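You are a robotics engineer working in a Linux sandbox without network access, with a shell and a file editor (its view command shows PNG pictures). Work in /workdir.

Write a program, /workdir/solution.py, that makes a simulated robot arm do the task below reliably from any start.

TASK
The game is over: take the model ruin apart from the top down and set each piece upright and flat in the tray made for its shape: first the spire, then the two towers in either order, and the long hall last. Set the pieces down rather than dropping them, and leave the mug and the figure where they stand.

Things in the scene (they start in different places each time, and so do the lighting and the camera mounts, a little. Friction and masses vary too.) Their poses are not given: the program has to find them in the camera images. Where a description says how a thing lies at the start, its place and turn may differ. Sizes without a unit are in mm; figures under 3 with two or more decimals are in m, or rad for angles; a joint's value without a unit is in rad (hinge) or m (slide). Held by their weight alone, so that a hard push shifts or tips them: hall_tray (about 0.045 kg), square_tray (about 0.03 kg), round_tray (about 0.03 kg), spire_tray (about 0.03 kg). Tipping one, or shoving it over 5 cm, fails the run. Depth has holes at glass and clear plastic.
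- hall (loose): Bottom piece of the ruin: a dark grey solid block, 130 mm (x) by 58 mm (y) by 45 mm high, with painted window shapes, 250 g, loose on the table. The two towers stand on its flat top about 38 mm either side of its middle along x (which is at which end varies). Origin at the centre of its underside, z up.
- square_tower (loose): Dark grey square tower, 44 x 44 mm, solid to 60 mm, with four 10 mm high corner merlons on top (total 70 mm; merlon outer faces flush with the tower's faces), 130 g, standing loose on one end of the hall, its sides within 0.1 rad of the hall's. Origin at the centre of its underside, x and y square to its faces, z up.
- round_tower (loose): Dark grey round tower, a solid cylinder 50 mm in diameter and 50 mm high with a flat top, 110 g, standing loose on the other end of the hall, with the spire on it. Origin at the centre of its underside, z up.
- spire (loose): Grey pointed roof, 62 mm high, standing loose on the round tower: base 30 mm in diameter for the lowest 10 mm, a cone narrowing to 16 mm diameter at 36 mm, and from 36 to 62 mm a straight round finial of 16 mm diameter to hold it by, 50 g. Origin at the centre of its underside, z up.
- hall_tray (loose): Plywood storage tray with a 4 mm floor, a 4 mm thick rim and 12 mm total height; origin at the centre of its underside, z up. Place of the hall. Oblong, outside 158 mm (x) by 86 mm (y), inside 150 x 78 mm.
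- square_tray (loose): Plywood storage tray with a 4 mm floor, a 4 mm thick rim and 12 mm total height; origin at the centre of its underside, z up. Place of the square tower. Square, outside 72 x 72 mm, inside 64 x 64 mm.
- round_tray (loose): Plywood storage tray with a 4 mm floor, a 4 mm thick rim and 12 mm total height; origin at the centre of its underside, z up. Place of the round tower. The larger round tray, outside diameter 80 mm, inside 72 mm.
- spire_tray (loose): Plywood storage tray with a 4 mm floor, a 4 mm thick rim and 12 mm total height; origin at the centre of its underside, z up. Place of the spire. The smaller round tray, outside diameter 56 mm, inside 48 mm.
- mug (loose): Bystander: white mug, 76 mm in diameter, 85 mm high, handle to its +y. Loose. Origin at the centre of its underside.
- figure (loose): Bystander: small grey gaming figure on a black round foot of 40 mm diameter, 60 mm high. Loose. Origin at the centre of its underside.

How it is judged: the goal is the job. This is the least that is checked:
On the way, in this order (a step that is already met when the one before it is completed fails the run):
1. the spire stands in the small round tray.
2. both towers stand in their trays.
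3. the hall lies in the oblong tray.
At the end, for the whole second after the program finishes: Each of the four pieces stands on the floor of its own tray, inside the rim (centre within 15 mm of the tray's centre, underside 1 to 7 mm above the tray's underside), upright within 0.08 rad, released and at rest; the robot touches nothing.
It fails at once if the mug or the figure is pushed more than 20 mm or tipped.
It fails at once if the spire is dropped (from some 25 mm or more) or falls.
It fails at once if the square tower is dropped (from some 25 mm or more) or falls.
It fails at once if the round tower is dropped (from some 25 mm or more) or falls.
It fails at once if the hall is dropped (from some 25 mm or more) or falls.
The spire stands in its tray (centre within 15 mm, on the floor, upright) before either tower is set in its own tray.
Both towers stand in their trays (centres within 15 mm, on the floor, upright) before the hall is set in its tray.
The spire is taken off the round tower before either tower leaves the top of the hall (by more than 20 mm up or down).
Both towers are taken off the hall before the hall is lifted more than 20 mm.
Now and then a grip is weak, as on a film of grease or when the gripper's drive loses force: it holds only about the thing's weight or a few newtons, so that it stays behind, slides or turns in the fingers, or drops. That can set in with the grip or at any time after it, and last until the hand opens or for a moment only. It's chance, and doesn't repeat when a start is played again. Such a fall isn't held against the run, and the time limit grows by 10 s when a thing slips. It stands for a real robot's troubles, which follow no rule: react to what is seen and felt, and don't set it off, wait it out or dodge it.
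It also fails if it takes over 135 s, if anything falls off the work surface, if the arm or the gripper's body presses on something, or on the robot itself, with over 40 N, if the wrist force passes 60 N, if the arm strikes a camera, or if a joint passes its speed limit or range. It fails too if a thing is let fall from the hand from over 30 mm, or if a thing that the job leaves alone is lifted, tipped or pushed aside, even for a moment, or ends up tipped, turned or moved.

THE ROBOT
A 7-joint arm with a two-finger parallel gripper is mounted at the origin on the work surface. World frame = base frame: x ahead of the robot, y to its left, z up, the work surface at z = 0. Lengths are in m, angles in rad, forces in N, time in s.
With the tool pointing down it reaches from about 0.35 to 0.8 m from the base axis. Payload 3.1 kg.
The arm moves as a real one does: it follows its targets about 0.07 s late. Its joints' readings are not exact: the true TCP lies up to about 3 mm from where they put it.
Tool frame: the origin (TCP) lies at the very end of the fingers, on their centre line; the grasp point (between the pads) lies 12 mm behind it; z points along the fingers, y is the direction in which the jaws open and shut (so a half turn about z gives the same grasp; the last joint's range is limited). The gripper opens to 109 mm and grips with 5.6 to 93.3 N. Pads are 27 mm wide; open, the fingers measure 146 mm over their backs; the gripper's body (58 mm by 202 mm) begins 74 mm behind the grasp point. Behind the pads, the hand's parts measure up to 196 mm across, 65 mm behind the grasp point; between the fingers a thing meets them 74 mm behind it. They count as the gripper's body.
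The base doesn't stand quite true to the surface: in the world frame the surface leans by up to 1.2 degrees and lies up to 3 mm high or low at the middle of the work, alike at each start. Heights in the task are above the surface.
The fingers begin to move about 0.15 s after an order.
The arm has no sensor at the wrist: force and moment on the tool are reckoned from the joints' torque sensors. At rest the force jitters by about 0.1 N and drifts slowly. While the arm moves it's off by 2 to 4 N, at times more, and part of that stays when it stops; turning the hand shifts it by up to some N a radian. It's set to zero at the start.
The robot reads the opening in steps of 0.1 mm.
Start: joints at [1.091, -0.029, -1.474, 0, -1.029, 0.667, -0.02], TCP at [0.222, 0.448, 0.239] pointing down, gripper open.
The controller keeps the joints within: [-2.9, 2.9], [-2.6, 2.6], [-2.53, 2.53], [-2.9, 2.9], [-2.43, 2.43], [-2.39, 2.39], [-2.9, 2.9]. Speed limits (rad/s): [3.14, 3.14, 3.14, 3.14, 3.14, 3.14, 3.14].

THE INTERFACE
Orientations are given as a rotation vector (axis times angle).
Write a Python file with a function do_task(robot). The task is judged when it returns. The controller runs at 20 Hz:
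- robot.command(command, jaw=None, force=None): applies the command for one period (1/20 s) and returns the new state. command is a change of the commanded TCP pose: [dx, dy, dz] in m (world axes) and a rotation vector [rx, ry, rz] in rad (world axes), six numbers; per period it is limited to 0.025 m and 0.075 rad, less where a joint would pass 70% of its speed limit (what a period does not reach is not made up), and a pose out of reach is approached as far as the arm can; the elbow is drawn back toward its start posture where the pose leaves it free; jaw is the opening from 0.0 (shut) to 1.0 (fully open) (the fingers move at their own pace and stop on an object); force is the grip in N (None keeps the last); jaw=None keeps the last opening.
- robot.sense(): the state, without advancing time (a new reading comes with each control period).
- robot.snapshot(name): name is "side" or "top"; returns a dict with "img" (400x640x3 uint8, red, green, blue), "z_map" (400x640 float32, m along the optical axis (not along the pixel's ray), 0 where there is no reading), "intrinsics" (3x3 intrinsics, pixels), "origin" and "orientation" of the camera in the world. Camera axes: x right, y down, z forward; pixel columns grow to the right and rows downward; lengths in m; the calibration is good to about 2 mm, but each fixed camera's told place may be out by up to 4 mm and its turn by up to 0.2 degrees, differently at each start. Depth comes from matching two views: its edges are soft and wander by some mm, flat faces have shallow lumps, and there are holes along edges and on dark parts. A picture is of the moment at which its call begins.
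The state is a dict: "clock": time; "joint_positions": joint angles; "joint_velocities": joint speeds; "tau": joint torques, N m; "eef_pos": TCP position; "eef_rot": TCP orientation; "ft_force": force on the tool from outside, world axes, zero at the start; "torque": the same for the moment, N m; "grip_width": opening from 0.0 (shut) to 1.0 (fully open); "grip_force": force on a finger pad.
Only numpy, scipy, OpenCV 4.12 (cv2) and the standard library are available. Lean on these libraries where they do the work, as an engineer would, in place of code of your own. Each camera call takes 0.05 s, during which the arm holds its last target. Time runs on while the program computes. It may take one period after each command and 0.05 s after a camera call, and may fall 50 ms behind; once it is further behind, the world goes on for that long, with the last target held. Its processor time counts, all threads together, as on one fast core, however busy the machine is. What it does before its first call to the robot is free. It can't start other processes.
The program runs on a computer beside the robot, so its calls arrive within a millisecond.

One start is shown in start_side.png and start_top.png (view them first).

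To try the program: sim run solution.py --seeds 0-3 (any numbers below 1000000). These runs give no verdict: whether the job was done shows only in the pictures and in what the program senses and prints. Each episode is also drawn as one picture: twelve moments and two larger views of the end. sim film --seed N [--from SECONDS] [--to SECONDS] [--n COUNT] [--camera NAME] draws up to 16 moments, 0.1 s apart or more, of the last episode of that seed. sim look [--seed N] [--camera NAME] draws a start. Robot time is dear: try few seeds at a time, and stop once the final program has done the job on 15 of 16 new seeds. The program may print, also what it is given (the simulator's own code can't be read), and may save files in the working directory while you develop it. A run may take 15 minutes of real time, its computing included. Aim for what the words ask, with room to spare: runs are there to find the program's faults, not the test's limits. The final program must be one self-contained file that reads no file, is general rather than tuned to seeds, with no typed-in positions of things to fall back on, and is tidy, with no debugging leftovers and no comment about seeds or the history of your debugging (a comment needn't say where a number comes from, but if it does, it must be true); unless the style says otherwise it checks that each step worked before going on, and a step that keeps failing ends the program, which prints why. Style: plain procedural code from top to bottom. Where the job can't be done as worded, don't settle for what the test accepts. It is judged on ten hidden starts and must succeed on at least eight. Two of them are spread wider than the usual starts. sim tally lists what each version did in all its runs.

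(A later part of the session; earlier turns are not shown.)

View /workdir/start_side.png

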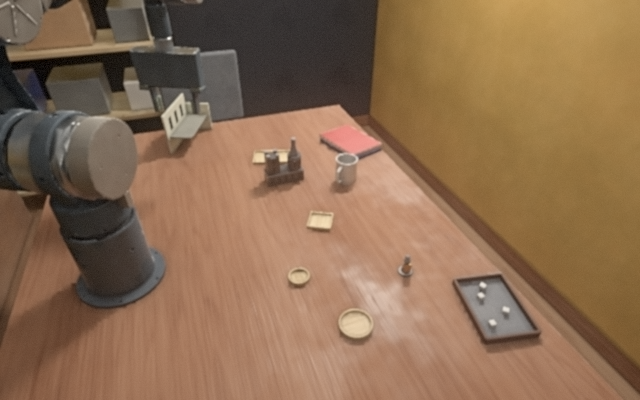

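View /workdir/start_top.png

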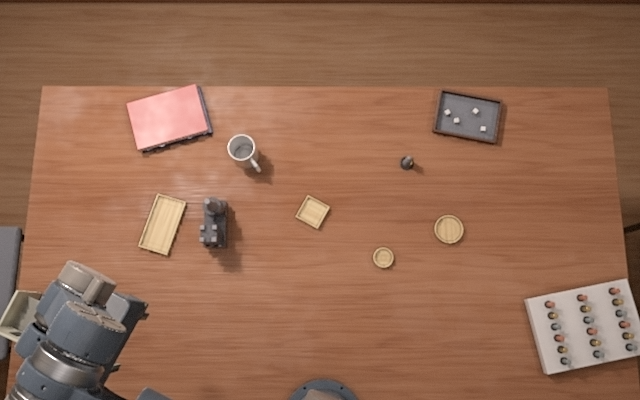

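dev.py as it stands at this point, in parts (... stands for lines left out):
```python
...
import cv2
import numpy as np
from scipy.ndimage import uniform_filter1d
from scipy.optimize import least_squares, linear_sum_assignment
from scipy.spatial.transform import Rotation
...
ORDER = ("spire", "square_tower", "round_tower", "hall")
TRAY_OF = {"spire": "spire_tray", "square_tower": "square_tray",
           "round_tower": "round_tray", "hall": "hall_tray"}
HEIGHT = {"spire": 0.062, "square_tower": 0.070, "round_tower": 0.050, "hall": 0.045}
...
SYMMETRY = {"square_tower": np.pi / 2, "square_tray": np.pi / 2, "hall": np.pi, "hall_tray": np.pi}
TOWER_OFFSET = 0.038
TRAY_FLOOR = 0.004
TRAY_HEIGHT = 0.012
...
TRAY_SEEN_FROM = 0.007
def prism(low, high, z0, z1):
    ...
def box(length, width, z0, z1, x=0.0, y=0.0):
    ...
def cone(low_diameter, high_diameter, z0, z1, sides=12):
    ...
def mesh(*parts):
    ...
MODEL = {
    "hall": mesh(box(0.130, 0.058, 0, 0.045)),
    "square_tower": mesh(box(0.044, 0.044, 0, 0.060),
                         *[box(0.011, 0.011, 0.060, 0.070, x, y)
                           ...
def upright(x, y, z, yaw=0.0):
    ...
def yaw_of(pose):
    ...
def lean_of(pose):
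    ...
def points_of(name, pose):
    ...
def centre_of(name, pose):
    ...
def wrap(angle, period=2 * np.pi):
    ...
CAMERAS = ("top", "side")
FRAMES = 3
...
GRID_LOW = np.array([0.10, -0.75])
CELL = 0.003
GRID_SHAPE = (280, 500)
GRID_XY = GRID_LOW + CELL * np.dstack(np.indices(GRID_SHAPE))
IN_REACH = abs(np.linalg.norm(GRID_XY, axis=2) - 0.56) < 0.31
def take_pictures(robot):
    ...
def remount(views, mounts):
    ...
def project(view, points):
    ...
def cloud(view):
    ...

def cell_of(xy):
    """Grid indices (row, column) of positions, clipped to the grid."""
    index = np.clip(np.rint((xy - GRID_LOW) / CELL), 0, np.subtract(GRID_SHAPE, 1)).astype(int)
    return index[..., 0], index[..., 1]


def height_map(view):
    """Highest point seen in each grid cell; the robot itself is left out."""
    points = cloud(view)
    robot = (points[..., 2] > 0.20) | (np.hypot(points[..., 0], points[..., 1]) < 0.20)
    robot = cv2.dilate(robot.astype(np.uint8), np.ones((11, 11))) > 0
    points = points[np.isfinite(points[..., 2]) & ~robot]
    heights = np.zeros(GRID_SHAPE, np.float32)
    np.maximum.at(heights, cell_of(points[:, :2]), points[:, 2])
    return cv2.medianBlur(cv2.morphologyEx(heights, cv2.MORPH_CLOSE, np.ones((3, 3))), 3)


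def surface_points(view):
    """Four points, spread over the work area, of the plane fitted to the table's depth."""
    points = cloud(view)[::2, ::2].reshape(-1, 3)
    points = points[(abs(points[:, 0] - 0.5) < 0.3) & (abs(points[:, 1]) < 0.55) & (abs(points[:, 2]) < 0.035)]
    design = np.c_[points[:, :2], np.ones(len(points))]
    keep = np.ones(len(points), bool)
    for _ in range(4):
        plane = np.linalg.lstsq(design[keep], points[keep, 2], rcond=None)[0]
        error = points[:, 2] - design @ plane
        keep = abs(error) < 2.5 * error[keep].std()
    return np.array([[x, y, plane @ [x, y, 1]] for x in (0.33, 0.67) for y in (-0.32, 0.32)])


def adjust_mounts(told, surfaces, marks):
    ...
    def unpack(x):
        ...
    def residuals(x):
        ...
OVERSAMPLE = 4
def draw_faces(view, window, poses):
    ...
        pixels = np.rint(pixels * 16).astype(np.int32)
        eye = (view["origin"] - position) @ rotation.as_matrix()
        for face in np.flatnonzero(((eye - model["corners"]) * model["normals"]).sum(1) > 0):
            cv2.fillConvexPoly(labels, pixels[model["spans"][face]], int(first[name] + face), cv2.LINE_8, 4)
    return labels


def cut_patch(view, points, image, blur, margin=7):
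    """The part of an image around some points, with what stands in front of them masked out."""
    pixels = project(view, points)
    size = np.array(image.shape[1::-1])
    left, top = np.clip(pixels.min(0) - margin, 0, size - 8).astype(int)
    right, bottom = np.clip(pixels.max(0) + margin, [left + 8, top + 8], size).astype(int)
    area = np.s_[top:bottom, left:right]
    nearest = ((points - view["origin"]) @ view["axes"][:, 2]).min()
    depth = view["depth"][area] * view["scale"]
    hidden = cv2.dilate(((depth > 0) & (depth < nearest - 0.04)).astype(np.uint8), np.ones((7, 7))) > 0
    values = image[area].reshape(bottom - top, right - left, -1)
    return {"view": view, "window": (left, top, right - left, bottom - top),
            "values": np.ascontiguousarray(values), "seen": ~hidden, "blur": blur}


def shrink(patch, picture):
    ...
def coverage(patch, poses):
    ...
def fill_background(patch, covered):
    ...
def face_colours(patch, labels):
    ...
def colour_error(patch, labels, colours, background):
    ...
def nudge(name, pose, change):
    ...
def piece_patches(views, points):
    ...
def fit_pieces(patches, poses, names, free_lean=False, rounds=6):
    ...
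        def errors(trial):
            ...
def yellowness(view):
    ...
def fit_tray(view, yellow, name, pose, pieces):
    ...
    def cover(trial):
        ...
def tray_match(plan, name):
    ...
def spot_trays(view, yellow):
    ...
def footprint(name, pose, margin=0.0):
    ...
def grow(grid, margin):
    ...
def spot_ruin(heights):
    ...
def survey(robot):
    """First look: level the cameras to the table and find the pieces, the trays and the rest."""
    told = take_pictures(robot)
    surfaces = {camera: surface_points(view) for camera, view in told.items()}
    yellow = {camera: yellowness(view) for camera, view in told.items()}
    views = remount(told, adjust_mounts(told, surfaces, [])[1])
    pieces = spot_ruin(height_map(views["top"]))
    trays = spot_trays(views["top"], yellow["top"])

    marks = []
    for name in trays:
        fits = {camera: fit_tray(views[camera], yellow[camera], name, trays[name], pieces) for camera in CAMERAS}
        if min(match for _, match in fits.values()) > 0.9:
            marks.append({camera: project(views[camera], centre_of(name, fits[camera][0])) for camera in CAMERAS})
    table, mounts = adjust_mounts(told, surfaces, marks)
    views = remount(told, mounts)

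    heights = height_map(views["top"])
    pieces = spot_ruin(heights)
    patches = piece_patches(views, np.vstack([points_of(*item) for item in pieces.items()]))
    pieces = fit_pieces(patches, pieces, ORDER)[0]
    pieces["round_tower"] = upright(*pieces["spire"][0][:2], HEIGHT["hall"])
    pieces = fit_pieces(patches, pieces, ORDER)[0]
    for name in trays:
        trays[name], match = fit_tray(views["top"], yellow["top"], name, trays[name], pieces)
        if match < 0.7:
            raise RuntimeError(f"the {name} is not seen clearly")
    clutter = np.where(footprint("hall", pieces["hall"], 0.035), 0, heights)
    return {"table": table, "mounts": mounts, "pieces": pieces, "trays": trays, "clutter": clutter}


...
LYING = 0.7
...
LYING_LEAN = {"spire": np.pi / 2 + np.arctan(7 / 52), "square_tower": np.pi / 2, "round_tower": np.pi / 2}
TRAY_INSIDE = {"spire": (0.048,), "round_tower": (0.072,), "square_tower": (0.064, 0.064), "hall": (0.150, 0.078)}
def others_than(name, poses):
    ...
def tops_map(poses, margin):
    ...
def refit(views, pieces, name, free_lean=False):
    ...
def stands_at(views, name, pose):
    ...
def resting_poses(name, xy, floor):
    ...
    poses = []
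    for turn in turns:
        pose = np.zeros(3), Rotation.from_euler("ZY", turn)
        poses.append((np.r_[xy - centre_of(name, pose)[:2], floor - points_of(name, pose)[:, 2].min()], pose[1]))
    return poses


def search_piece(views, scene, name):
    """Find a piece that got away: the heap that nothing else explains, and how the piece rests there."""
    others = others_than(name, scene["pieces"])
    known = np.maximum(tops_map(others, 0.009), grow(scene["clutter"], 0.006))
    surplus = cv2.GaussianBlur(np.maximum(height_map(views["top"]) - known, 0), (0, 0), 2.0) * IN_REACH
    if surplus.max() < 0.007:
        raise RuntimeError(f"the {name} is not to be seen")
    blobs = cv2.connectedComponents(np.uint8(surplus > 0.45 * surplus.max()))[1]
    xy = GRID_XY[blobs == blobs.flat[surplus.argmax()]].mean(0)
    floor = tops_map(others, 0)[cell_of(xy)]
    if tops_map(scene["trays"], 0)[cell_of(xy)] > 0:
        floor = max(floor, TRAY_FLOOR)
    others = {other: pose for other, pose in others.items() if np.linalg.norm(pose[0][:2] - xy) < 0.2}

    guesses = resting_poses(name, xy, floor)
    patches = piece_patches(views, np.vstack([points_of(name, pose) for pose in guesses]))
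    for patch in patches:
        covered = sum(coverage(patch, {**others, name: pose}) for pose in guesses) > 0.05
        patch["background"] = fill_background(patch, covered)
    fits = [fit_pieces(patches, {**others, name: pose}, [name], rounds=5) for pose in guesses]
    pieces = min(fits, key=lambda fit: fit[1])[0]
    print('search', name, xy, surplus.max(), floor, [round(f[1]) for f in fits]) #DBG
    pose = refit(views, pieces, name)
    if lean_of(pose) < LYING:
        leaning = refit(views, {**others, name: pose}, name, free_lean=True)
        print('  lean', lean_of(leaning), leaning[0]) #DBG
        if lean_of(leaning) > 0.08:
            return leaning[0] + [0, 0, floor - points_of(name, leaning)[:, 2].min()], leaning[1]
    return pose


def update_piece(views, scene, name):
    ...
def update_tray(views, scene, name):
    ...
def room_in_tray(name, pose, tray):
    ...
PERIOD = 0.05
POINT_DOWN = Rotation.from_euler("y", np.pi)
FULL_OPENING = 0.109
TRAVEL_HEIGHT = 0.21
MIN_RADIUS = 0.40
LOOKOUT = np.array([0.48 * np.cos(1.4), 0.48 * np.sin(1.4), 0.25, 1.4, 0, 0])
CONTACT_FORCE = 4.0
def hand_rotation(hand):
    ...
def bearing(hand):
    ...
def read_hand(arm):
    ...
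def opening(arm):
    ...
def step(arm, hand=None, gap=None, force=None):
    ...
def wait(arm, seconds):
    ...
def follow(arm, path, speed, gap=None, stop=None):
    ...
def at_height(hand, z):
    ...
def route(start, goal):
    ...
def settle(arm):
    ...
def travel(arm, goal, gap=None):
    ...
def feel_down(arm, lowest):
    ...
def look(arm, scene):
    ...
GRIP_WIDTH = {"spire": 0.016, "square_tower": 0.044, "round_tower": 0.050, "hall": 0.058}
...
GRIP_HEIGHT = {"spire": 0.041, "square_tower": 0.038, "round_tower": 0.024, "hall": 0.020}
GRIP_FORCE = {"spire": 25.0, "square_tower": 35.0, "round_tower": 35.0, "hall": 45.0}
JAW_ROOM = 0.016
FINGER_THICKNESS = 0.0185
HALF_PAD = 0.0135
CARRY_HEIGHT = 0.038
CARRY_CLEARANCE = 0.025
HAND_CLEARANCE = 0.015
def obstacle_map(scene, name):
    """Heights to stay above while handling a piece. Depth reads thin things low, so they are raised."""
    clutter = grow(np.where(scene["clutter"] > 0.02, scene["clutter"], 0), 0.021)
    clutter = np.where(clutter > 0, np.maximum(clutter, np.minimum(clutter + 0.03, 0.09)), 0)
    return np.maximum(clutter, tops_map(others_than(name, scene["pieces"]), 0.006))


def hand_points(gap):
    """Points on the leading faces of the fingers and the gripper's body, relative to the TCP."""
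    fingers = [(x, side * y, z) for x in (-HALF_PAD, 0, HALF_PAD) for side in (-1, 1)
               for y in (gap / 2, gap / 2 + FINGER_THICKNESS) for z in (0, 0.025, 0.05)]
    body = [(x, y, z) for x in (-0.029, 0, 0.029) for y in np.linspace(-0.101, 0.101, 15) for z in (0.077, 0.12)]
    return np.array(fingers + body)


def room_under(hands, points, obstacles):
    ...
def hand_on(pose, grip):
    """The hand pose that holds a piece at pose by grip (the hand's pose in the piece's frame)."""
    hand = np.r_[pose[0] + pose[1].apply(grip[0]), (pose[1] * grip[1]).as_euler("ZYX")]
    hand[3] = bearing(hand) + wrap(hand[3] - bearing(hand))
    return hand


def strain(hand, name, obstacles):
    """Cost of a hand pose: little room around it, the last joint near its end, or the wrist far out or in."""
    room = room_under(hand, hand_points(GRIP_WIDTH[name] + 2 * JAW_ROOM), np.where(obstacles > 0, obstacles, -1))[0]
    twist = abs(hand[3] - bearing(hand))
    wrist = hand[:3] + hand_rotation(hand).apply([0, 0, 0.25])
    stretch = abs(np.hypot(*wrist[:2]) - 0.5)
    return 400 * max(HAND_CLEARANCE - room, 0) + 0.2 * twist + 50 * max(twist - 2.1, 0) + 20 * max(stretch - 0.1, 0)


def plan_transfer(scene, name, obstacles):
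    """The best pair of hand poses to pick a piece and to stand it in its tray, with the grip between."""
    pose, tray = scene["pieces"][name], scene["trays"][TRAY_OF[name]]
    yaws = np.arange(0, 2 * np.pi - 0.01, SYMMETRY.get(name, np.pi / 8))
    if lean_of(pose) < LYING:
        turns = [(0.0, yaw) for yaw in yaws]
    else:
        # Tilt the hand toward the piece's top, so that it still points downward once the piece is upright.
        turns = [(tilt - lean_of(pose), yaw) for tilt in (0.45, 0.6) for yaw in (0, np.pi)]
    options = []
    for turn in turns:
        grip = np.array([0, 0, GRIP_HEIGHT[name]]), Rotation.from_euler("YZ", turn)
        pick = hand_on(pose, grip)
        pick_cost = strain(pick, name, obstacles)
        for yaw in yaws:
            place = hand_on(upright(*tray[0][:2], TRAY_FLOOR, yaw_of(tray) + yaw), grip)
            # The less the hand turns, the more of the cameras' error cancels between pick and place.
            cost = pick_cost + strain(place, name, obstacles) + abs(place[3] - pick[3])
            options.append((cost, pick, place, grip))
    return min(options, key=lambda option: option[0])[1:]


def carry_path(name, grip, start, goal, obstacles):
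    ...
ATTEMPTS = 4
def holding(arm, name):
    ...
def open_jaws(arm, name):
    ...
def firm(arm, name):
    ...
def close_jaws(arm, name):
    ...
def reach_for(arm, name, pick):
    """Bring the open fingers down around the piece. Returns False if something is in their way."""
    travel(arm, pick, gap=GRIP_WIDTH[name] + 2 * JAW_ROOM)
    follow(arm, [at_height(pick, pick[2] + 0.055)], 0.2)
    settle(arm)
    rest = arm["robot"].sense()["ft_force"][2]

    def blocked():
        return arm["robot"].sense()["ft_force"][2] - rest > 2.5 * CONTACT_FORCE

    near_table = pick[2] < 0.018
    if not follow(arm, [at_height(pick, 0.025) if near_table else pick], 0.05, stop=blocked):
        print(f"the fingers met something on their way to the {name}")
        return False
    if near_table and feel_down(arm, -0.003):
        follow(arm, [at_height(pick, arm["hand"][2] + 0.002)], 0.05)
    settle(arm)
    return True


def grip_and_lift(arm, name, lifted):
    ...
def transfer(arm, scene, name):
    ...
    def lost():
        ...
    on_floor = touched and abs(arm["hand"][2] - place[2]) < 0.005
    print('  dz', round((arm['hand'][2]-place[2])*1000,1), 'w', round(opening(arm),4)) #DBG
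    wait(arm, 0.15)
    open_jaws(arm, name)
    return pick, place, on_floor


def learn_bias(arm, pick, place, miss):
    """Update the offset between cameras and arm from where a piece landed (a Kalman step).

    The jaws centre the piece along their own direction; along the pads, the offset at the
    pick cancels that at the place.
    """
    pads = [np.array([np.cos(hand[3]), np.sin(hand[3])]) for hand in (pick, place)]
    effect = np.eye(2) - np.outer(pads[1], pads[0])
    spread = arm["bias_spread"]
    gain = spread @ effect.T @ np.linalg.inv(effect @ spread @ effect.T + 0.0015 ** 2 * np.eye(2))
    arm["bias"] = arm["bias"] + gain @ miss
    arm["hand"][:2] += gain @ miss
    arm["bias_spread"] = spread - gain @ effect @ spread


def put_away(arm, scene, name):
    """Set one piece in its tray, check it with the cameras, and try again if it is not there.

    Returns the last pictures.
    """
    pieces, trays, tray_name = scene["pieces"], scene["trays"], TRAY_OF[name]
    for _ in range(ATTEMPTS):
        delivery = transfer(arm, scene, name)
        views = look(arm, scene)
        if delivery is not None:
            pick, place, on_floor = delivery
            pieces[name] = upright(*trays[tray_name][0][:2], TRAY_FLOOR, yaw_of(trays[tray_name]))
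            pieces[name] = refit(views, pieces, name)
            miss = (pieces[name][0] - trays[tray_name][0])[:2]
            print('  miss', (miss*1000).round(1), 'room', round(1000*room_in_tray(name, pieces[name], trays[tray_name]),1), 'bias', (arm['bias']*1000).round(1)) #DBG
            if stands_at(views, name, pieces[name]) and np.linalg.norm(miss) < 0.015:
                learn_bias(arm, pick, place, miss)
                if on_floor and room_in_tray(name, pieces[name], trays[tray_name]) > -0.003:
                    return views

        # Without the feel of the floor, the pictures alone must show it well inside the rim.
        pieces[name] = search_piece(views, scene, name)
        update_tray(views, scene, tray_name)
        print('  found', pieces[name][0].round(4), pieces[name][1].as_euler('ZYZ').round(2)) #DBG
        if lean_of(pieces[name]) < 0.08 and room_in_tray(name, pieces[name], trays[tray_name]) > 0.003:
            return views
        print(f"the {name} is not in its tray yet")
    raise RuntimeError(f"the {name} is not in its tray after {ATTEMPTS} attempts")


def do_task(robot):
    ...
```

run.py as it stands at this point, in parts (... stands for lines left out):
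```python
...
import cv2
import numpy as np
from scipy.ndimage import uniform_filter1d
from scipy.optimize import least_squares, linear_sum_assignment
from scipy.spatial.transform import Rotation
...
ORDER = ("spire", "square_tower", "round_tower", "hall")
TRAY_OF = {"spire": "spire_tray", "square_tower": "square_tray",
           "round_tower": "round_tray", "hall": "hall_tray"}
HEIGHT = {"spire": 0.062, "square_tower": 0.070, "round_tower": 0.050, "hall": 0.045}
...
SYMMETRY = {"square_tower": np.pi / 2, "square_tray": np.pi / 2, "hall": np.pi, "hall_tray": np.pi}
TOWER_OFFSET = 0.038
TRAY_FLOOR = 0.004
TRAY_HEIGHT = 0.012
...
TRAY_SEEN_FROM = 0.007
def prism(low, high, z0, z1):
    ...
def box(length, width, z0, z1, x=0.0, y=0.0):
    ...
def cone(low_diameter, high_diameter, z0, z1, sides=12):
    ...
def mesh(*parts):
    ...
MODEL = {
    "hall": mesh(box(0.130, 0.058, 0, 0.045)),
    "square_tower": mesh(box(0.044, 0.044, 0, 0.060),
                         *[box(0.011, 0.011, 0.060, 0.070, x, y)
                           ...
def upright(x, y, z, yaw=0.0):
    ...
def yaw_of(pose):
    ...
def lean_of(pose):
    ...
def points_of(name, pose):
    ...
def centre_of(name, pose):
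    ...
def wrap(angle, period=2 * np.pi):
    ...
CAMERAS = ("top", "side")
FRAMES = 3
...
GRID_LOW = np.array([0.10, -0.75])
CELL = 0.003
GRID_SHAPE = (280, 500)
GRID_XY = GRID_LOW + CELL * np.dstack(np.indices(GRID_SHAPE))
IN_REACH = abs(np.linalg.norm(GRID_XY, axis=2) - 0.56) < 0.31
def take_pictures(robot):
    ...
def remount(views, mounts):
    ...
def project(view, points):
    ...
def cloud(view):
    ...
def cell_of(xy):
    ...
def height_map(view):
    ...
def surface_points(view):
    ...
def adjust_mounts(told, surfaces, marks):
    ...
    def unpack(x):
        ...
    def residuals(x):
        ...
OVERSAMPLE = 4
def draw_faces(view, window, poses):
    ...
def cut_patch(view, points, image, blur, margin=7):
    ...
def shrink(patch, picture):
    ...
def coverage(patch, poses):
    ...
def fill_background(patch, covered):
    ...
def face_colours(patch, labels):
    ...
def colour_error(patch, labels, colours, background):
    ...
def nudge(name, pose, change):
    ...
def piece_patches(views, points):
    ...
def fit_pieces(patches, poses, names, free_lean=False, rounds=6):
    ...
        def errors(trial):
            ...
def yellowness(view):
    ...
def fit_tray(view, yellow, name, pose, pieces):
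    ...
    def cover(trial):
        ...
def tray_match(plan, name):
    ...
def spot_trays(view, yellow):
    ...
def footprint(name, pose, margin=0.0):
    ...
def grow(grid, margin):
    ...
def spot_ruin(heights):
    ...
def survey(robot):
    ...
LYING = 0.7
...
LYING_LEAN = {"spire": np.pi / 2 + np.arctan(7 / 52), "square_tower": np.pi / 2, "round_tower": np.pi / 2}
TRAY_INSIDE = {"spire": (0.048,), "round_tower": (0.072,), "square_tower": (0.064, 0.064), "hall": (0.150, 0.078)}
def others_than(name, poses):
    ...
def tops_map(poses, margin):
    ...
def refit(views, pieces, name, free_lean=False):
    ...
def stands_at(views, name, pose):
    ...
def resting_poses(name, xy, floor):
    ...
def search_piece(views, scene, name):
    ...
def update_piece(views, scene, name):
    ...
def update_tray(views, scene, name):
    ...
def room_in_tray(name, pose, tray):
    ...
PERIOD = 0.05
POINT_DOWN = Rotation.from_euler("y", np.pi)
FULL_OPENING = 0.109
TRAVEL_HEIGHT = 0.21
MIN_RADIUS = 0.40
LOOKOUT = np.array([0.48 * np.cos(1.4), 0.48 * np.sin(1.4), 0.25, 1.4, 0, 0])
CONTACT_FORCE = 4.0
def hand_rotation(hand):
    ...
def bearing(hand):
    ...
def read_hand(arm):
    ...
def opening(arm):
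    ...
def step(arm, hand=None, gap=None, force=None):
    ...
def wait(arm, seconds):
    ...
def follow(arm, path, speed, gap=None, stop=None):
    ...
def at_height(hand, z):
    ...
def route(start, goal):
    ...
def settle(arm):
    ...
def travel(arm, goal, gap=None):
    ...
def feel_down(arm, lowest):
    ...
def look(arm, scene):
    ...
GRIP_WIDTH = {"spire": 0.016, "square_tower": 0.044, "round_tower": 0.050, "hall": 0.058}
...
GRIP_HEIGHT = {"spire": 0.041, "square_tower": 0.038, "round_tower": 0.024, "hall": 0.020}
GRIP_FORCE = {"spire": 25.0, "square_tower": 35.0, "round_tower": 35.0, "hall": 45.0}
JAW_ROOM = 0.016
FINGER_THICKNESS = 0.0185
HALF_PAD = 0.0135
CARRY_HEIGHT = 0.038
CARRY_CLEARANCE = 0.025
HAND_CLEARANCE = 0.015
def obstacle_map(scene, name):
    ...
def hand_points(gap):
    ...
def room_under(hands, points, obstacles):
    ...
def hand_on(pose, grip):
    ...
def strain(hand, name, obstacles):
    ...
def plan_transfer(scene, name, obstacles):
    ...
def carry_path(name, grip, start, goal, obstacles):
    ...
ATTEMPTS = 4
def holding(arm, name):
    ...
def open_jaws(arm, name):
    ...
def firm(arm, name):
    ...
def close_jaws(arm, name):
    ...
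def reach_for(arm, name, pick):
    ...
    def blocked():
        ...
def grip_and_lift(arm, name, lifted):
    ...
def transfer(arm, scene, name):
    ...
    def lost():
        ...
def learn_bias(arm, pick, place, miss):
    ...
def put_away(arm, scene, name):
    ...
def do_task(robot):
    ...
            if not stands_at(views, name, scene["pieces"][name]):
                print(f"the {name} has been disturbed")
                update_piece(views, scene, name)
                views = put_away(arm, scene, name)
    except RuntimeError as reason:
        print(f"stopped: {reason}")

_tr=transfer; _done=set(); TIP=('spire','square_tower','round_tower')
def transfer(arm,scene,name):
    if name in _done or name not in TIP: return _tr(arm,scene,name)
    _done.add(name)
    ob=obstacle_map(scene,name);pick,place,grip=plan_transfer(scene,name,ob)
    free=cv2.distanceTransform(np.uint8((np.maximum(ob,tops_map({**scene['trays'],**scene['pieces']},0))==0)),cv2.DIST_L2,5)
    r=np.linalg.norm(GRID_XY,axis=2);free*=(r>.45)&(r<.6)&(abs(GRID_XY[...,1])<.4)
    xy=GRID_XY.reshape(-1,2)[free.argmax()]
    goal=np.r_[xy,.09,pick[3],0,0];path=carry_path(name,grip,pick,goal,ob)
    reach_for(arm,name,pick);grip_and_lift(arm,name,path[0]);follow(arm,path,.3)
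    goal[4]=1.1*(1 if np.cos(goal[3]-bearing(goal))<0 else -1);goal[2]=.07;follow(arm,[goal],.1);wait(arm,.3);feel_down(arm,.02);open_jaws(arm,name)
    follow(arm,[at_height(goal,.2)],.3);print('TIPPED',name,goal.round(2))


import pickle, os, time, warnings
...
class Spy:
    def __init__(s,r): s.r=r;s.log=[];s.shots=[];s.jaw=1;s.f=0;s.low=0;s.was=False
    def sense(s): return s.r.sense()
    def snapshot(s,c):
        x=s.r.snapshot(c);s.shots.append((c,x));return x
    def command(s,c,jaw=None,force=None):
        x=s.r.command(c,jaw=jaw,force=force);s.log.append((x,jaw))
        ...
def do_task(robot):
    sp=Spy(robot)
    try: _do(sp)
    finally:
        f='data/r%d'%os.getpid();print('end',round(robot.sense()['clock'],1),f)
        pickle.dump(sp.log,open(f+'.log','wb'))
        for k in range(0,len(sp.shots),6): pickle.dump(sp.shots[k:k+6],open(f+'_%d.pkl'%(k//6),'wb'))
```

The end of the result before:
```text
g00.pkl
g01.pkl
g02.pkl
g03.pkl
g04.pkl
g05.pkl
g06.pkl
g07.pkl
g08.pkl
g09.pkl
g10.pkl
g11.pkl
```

```bash
cd /workdir; python3 - <<'E'
s=open('dev.py').read()
def rep(a,b,n=1):
    global s
    assert s.count(a)>=1,a
    s=s.replace(a,b)
a=s.index('def search_piece');b=s.index('    floor = tops_map(others, 0)')
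s=s[:a]+'''def spot_stray(view, others, scene):
    """Where the top camera sees something grey and raised that nothing else explains, or None."""
    known = np.maximum(scene["backdrop"], 0)
    for name, pose in others.items():
        known = np.maximum(known, outline_mask(view, name, pose) * points_of(name, pose)[:, 2].max())
    points = np.nan_to_num(cloud(view))
    raised = np.clip(points[..., 2] - cv2.dilate(known, np.ones((5, 5))), 0, 0.05)
    red, _, blue = cv2.split(view["image"])
    colourful = np.clip((red - blue) / (red + 3), 0, 1)
    grey = np.clip((1 - colourful / np.median(colourful)) / 0.4, 0, 1)
    usable = IN_REACH[cell_of(points[..., :2])] & ~robot_mask(points)
    evidence = cv2.GaussianBlur(raised * grey * usable, (0, 0), 2.0)
    print('  evidence', evidence.max().round(4)) #DBG
    if evidence.max() < 0.005:
        return None
    blobs = cv2.connectedComponents(np.uint8(evidence > 0.45 * evidence.max()))[1]
    return points[(blobs == blobs.flat[evidence.argmax()]) & usable][:, :2].mean(0)


def search_piece(views, scene, name):
    """Find a piece that got away, and the way it has come to rest."""
    others = others_than(name, scene["pieces"])
    xy = spot_stray(views["top"], others, scene)
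    if xy is None:
        raise RuntimeError(f"the {name} is not to be seen")
'''+s[b:]
rep("xy, surplus.max(), floor","xy, floor")
rep('''def height_map(view):
    """Highest point seen in each grid cell; the robot itself is left out."""
    points = cloud(view)
    robot = (points[..., 2] > 0.20) | (np.hypot(points[..., 0], points[..., 1]) < 0.20)
    robot = cv2.dilate(robot.astype(np.uint8), np.ones((11, 11))) > 0
    points = points[np.isfinite(points[..., 2]) & ~robot]
''','''def robot_mask(points):
    """Pixels of a cloud that are on or next to the robot."""
    robot = (points[..., 2] > 0.20) | (np.hypot(points[..., 0], points[..., 1]) < 0.20)
    return cv2.dilate(np.uint8(robot), np.ones((11, 11))) > 0


def height_map(view):
    """Highest point seen in each grid cell; the robot itself is left out."""
    points = cloud(view)
    points = points[np.isfinite(points[..., 2]) & ~robot_mask(points)]
''')
rep('''    points = np.nan_to_num(cloud(view))
''','''    points = cloud(view)
    usable = np.isfinite(points[..., 2]) & ~robot_mask(points)
    points = np.nan_to_num(points)
''')
rep("usable = IN_REACH[cell_of(points[..., :2])] & ~robot_mask(points)","usable &= IN_REACH[cell_of(points[..., :2])]")
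rep('''def cut_patch''','''def outline_mask(view, name, pose):
    """Mask of the pixels inside a thing's convex outline."""
    mask = np.zeros(view["depth"].shape, np.uint8)
    return cv2.fillConvexPoly(mask, cv2.convexHull(np.int32(np.rint(project(view, points_of(name, pose))))), 1)


def cut_patch''')
rep('''    clutter = np.where(footprint("hall", pieces["hall"], 0.035), 0, heights)
    return {"table": table, "mounts": mounts, "pieces": pieces, "trays": trays, "clutter": clutter}''',
'''
    # Heights of everything but the ruin: by pixel of the top camera, and on the grid.
    ruin = cv2.dilate(sum(outline_mask(views["top"], *item) for item in pieces.items()), np.ones((13, 13))) > 0
    rest = {**views["top"], "depth": np.where(ruin, 0, views["top"]["depth"])}
    backdrop = cv2.medianBlur(np.nan_to_num(cloud(rest)[..., 2]).astype(np.float32), 3)
    clutter = height_map(rest)
    return {"table": table, "mounts": mounts, "pieces": pieces, "trays": trays,
            "backdrop": backdrop, "clutter": np.where(clutter > 0.02, clutter, 0)}''')
rep('''    heights = height_map(views["top"])
    pieces = spot_ruin(heights)
''','''    pieces = spot_ruin(height_map(views["top"]))
''')
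rep('grow(np.where(scene["clutter"] > 0.02, scene["clutter"], 0), 0.021)','grow(scene["clutter"], 0.021)')
rep('''    return np.array(fingers + body)''','''    wrist = [(radius * np.cos(angle), radius * np.sin(angle), z) for radius, z in ((0.05, 0.19), (0.11, 0.28))
             for angle in np.arange(0, 2 * np.pi, np.pi / 8)]
    return np.array(fingers + body + wrist)''')
rep("of the fingers and the gripper's body,","of the fingers, the gripper's body and the wrist,")
a=s.index('def strain');b=s.index('def plan_transfer')
s=s[:a]+'''def room_for_hand(hand, name, obstacles):
    """Least height of the open hand above the obstacles; bare table does not count."""
    points = hand_points(GRIP_WIDTH[name] + 2 * JAW_ROOM)
    return room_under(hand, points, np.where(obstacles > 0, obstacles, -1))[0]


def strain(hand, name, obstacles):
    """Cost of a hand pose: little room, the last joint near its end, the wrist far out, in or aside."""
    twist = abs(hand[3] - bearing(hand))
    wrist = hand[:3] + hand_rotation(hand).apply([0, 0, 0.25])
    stretch = abs(np.hypot(*wrist[:2]) - 0.5)
    return (400 * max(HAND_CLEARANCE - room_for_hand(hand, name, obstacles), 0)
            + 0.2 * twist + 50 * max(twist - 2.1, 0)
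            + 20 * max(stretch - 0.1, 0) + 2 * abs(np.sin(hand[4]) * np.sin(twist)) + 2 * abs(hand[4]))


'''+s[b:]
rep('for tilt in (0.45, 0.6)','for tilt in (0.55, 0.75)')
rep('''    return min(options, key=lambda option: option[0])[1:]
''','''    _, pick, place, grip = min(options, key=lambda option: option[0])
    solid = np.maximum(scene["clutter"], tops_map(others_than(name, scene["pieces"]), 0))
    if min(room_for_hand(hand, name, solid) for hand in (pick, place)) < -0.003:
        raise RuntimeError(f"there is no room for the hand to move the {name}")
    return pick, place, grip
''')
rep('''        follow(arm, [at_height(pick, arm["hand"][2] + 0.002)], 0.05)
''','''        # The pad's lower corner is on the table: rise by the height planned for that corner.
        rise = max(pick[2] - HALF_PAD * abs(np.sin(pick[4])), 0.0015)
        follow(arm, [at_height(pick, arm["hand"][2] + rise)], 0.05)
''')
rep('''                learn_bias(arm, pick, place, miss)
''','''                if abs(place[4]) < 0.01:
                    learn_bias(arm, pick, place, miss)
''')
open('dev.py','w').write(s)
h=open('harness.txt').read()
h=h.replace("s.shots.append((c,x));return x","s.shots.append((c,x))\n        if len(s.shots)%6==0: pickle.dump(s.shots[-6:],open('data/r%d_%d.pkl'%(os.getpid(),len(s.shots)//6-1),'wb'))\n        return x")
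h=h[:h.index("        for k in range(0,len")].replace("    sp=Spy(robot)\n","    sp=Spy(robot);print('pid',os.getpid())\n")
open('harness.txt','w').write(h)
E
sed -i "s/TIP=('spire','square_tower','round_tower')/TIP=('spire','round_tower')/; s/(abs(GRID_XY\[...,1\])<.4)/(abs(GRID_XY[...,1])<.3)\&(GRID_XY[...,0]>.45)/" tip.txt
cat dev.py tip.txt harness.txt > run.py; sim run run.py --seeds 8,10,11 | grep -v "stands in"
```

```text
seed 8: ran (71.19 s, 2.44 s of it while the program computed)
  peaks (forces smoothed over 0.04 s; joint_speed as a share of its limit): {'wrist_N': 23.76, 'joint_speed': 0.7}
  printed:
    pid 25431
      contact [-3.7 -3.1 -3.4 -3.2 -2.4 -1.   0.4  1.9] 0.0349 0.0236
    TIPPED spire [ 0.5  -0.12  0.07  0.   -1.1   0.  ]
      evidence 0.02
    search spire [ 0.52043438 -0.10118923] 0.0 [556, 538, 541, 565, 619, 568, 470, 417, 444, 506, 545, 552, 546]
      found [ 0.544  -0.0965  0.0165] [-3.09  1.7   0.  ]
    the spire is not in its tray yet
    22.1 spire pick [ 0.503 -0.099  0.011  0.054 -0.75   0.   ] place [0.411 0.124 0.045 0.    0.955 0.   ] top 0.083 strain 2.9 3.0
      contact [-2.9 -2.5 -2.  -2.3 -2.8 -1.9 -1.2  7.3] 0.0072 0.0066
      contact [2.1 2.3 1.7 1.4 1.2 1.9 4.9 5.9] 0.0451 0.043
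      dz 0.1 w 0.0153
      miss [-3.3 -8.4] room -0.2 bias [0. 0.]
      evidence 0.0318
    search spire [0.40868193 0.12299887] 0.004 [548, 549, 480, 494, 539, 548, 536, 551, 552, 541, 551, 557, 553]
      found [0.3919 0.1065 0.0205] [0.63 1.7  0.  ]
    the spire is not in its tray yet
    45.5 spire pick [0.425 0.13  0.015 0.626 0.55  0.   ] place [ 0.411  0.124  0.045  1.571 -1.155  0.   ] top 0.083 strain 1.5 4.3
      contact [1.8 1.7 1.9 1.8 1.3 1.5 4.3 6.1] 0.0124 0.0106
    the grip on the spire is not firm
      evidence 0.0337
    search spire [0.40341181 0.11916685] 0.004 [458, 460, 437, 431, 446, 460, 454, 462, 472, 480, 457, 471, 461]
      found [0.3918 0.0963 0.0205] [ 1.06  1.7  -0.  ]
    the spire is not in its tray yet
    57.8 spire pick [ 0.412  0.132  0.015  1.064  0.55  -0.   ] place [ 0.411  0.124  0.045  1.571 -1.155  0.   ] top 0.083 strain 2.0 4.3
      contact [2.6 2.8 2.6 2.2 2.  3.1 5.4 7.1] 0.0154 0.0138
    the grip on the spire is not firm
      evidence 0.0331
    search spire [0.398402   0.11351407] 0.004 [483, 479, 458, 454, 471, 485, 471, 480, 500, 500, 493, 485, 485]
      found [0.3821 0.0965 0.0205] [ 0.8  1.7 -0. ]
    the spire is not in its tray yet
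    stopped: the spire is not in its tray after 4 attempts
    end 69.9 data/r25431
seed 10: ran (119.85 s, 2.5 s of it while the program computed)
  peaks (forces smoothed over 0.04 s; joint_speed as a share of its limit): {'wrist_N': 16.79, 'joint_speed': 0.7}
  printed:
    pid 25432
       GRIP t=11.47 f=14.0 w=15.4 [0.547 0.196 0.081]
       GRIP t=11.57 f=25.3 w=15.2 [0.547 0.196 0.081]
      contact [-1.2 -0.4  0.9  1.7  2.   2.3  3.4  4.3] 0.0342 0.0316
    TIPPED spire [ 0.55  0.2   0.07  0.79 -1.1   0.  ]
      evidence 0.0187
    search spire [0.55921271 0.21110658] 0.0 [433, 408, 432, 439, 398, 387, 419, 410, 335, 334, 400, 416, 392]
      found [0.5764 0.2282 0.0165] [-2.32  1.7  -0.  ]
    the spire is not in its tray yet
    20.7 spire pick [ 0.549  0.198  0.011  0.826 -0.75   0.   ] place [ 0.431  0.259  0.045  0.785  0.955 -0.   ] top 0.083 strain 2.2 4.4
      contact [0.7 1.4 1.2 0.3 0.4 0.6 0.7 7.9] 0.0041 0.0026
      no contact [ 1.2  1.2  1.4  1.2  1.6  2.3  2.4  2.   2.5  3.6  3.7  3.5  3.   3.
      3.   3.1  3.2  3.3  3.5  3.7  3.6  4.   4.1  4.5  3.7  3.7  3.9  4.
      3.5  3.5  3.1  2.9  2.7  2.6  2.4  2.4  1.5  1.2  1.9  1.8  2.2  1.4
      0.9  0.6  0.5  0.   0.2  0.4  0.1  0.1  0.5  0.2 -0.1  0.1 -0.   0.4
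     -0.1 -0.5 -0.8 -0.3]
      dz -10.8 w 0.0172
      miss [0.4 2.3] room 6.4 bias [0. 0.]
      evidence 0.0307
    search spire [0.4334639  0.26264206] 0.004 [408, 460, 456, 455, 446, 468, 487, 469, 467, 452, 460, 482, 471]
      lean 0.0052722613692085425 [0.43109197 0.26078505 0.00412631]
      found [0.4311 0.2609 0.004 ] [0. 0. 0.]
    43.4 square_tower pick [ 0.491  0.455  0.083 -0.311  0.     0.   ] place [ 0.484  0.069  0.042 -0.234  0.     0.   ] top 0.129 strain 1.6 0.1
      contact [-0.6  0.3  0.5  0.9  0.3  1.   2.5 17.3] 0.0431 0.0408
      dz 1.1 w 0.0437
      miss [2.  3.4] room 6.2 bias [0. 0.]
      contact [0.  0.3 0.6 0.7 0.9 1.8 3.4 4.5] 0.0292 0.03
    TIPPED round_tower [ 0.55  0.2   0.07 -0.   -1.1   0.  ]
      evidence 0.0471
    search round_tower [0.53355435 0.19388571] 0.0 [423, 269, 365, 409, 378, 462, 367, 269, 373, 411, 380, 467, 353]
      found [0.559  0.1938 0.0252] [3.1  1.57 0.  ]
    the round_tower is not in its tray yet
    79.1 round_tower pick [ 0.535  0.195  0.025 -0.041 -0.75   0.   ] place [ 0.499 -0.319  0.028  1.178  0.821  0.   ] top 0.123 strain 5.1 3.4
      contact [ 0.9  0.  -0.4 -0.5  0.1  0.2  0.5  5. ] 0.0272 0.0252
      dz -0.8 w 0.0489
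      miss [-3.1 -3.2] room 6.3 bias [0.7 3. ]
    100.2 hall pick [ 0.455  0.462  0.02  -0.28   0.     0.   ] place [ 0.516 -0.118  0.024  0.817  0.     0.   ] top 0.119 strain 1.2 0.2
      contact [-1.9 -2.  -2.4 -2.7 -2.7 -1.9 -1.   3.5] 0.0264 0.0244
      dz 2.4 w 0.0576
      miss [1.7 0.5] room 8.3 bias [0.7 3. ]
    end 118.5 data/r25432
seed 11: ran (123.65 s, 2.75 s of it while the program computed)
  peaks (forces smoothed over 0.04 s; joint_speed as a share of its limit): {'wrist_N': 20.58, 'joint_speed': 0.7}
  printed:
    pid 25433
      contact [-4.2 -3.5 -3.2 -3.3 -7.5  2.6] 0.0722 0.0684
    TIPPED spire [ 0.53  0.11  0.07  0.39 -1.1   0.  ]
      evidence 0.0175
    search spire [0.53083391 0.14228325] 0.0 [421, 430, 397, 440, 429, 436, 395, 327, 289, 342, 422, 450, 449]
      found [0.5561 0.1503 0.0165] [-2.7  1.7  0. ]
    the spire is not in its tray yet
    18.2 spire pick [ 0.519  0.133  0.011  0.44  -0.55   0.   ] place [ 0.49  -0.045  0.045  1.178  1.155  0.   ] top 0.083 strain 1.3 4.3
      contact [ 2.3  2.5  2.7  2.8  2.5  2.5  2.7 12. ] 0.0016 0.001
       GRIP t=28.83 f=4.4 w=15.6 [0.52  0.133 0.01 ]
    the grip on the spire is not firm
      contact [0.7 0.7 0.2 0.7 0.6 0.7 2.5 5.2] 0.0427 0.0406
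      dz -2.3 w 0.015
      miss [-3.1  1.5] room 5.3 bias [0. 0.]
    43.0 square_tower pick [ 0.455  0.265  0.083 -0.068  0.     0.   ] place [ 0.449 -0.483  0.042  0.015  0.     0.   ] top 0.129 strain 0.1 1.4
      contact [-0.5  0.3  0.6  0.8  1.4  0.7  0.7 15.8] 0.042 0.0408
      dz -0.0 w 0.0437
      miss [4.4 0.3] room 5.3 bias [0. 0.]
       GRIP t=69.12 f=26.2 w=49.3 [0.379 0.263 0.082]
    the grip on the round_tower is not firm
       GRIP t=69.27 f=35.0 w=49.1 [0.382 0.265 0.094]
      contact [ 1.6  1.8  1.5  1.8  1.9  1.5  2.8 12.4] 0.0756 0.0734
      contact [-2.  -1.9 -2.3 -2.2 -1.3 -8.7 -3.9  9.8] 0.0756 0.0652
    TIPPED round_tower [ 0.53  0.11  0.07 -0.   -1.1   0.  ]
      evidence 0.0475
    search round_tower [0.51813579 0.08371652] 0.0 [643, 434, 544, 584, 572, 639, 456, 435, 548, 584, 575, 638, 457]
      found [0.4944 0.0857 0.0252] [-0.16  1.57  0.  ]
    the round_tower is not in its tray yet
    82.4 round_tower pick [ 0.518  0.082  0.025 -0.16   0.55  -0.   ] place [ 0.397 -0.261  0.028  0.393 -1.021 -0.   ] top 0.131 strain 2.5 3.7
      no contact [-1.4 -1.2 -1.2 -1.4 -1.3 -0.8 -0.8 -1.  -0.8 -1.1 -1.5 -1.3 -0.9 -0.8
     -1.4 -0.9 -0.5 -1.  -1.5 -1.5 -2.  -2.7 -3.  -2.4 -2.6 -2.6 -2.1 -2.6
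     -2.1 -1.9 -1.9 -1.6 -1.5 -1.9 -2.8 -2.6 -2.6 -2.4 -2.6 -2.6 -2.9 -2.6
     -2.5 -1.7 -1.9 -1.3 -1.  -1.  -0.8 -0.9 -0.5 -1.  -0.8 -0.8 -1.4 -1.
     -0.6 -0.3 -0.6]
      dz -10.0 w 0.0482
      miss [5.2 2.9] room 4.8 bias [0.1 0.5]
      evidence 0.0486
    search round_tower [ 0.3994895  -0.25837756] 0.004 [642, 753, 749, 751, 698, 718, 791, 752, 748, 750, 696, 718, 791]
      lean 0.05785038627115087 [ 0.40355161 -0.25645366  0.00260875]
      found [ 0.4019 -0.2585  0.004 ] [0. 0. 0.]
    104.7 hall pick [0.418 0.265 0.02  0.002 0.    0.   ] place [ 0.625  0.273  0.024 -0.885  0.     0.   ] top 0.058 strain 0.1 1.9
      contact [ 0.1 -0.5 -0.6 -1.1 -1.3 -0.9 -0.9 20.2] 0.0237 0.0228
      dz -0.3 w 0.0576
      miss [-0.4 -4.8] room 3.5 bias [0.1 0.5]
    end 122.3 data/r25433
seed 8 drawn, picture: /workdir/pics/film_26_8.png
seed 10 drawn, picture: /workdir/pics/film_26_10.png
seed 11 drawn, picture: /workdir/pics/film_26_11.png
3 run
```

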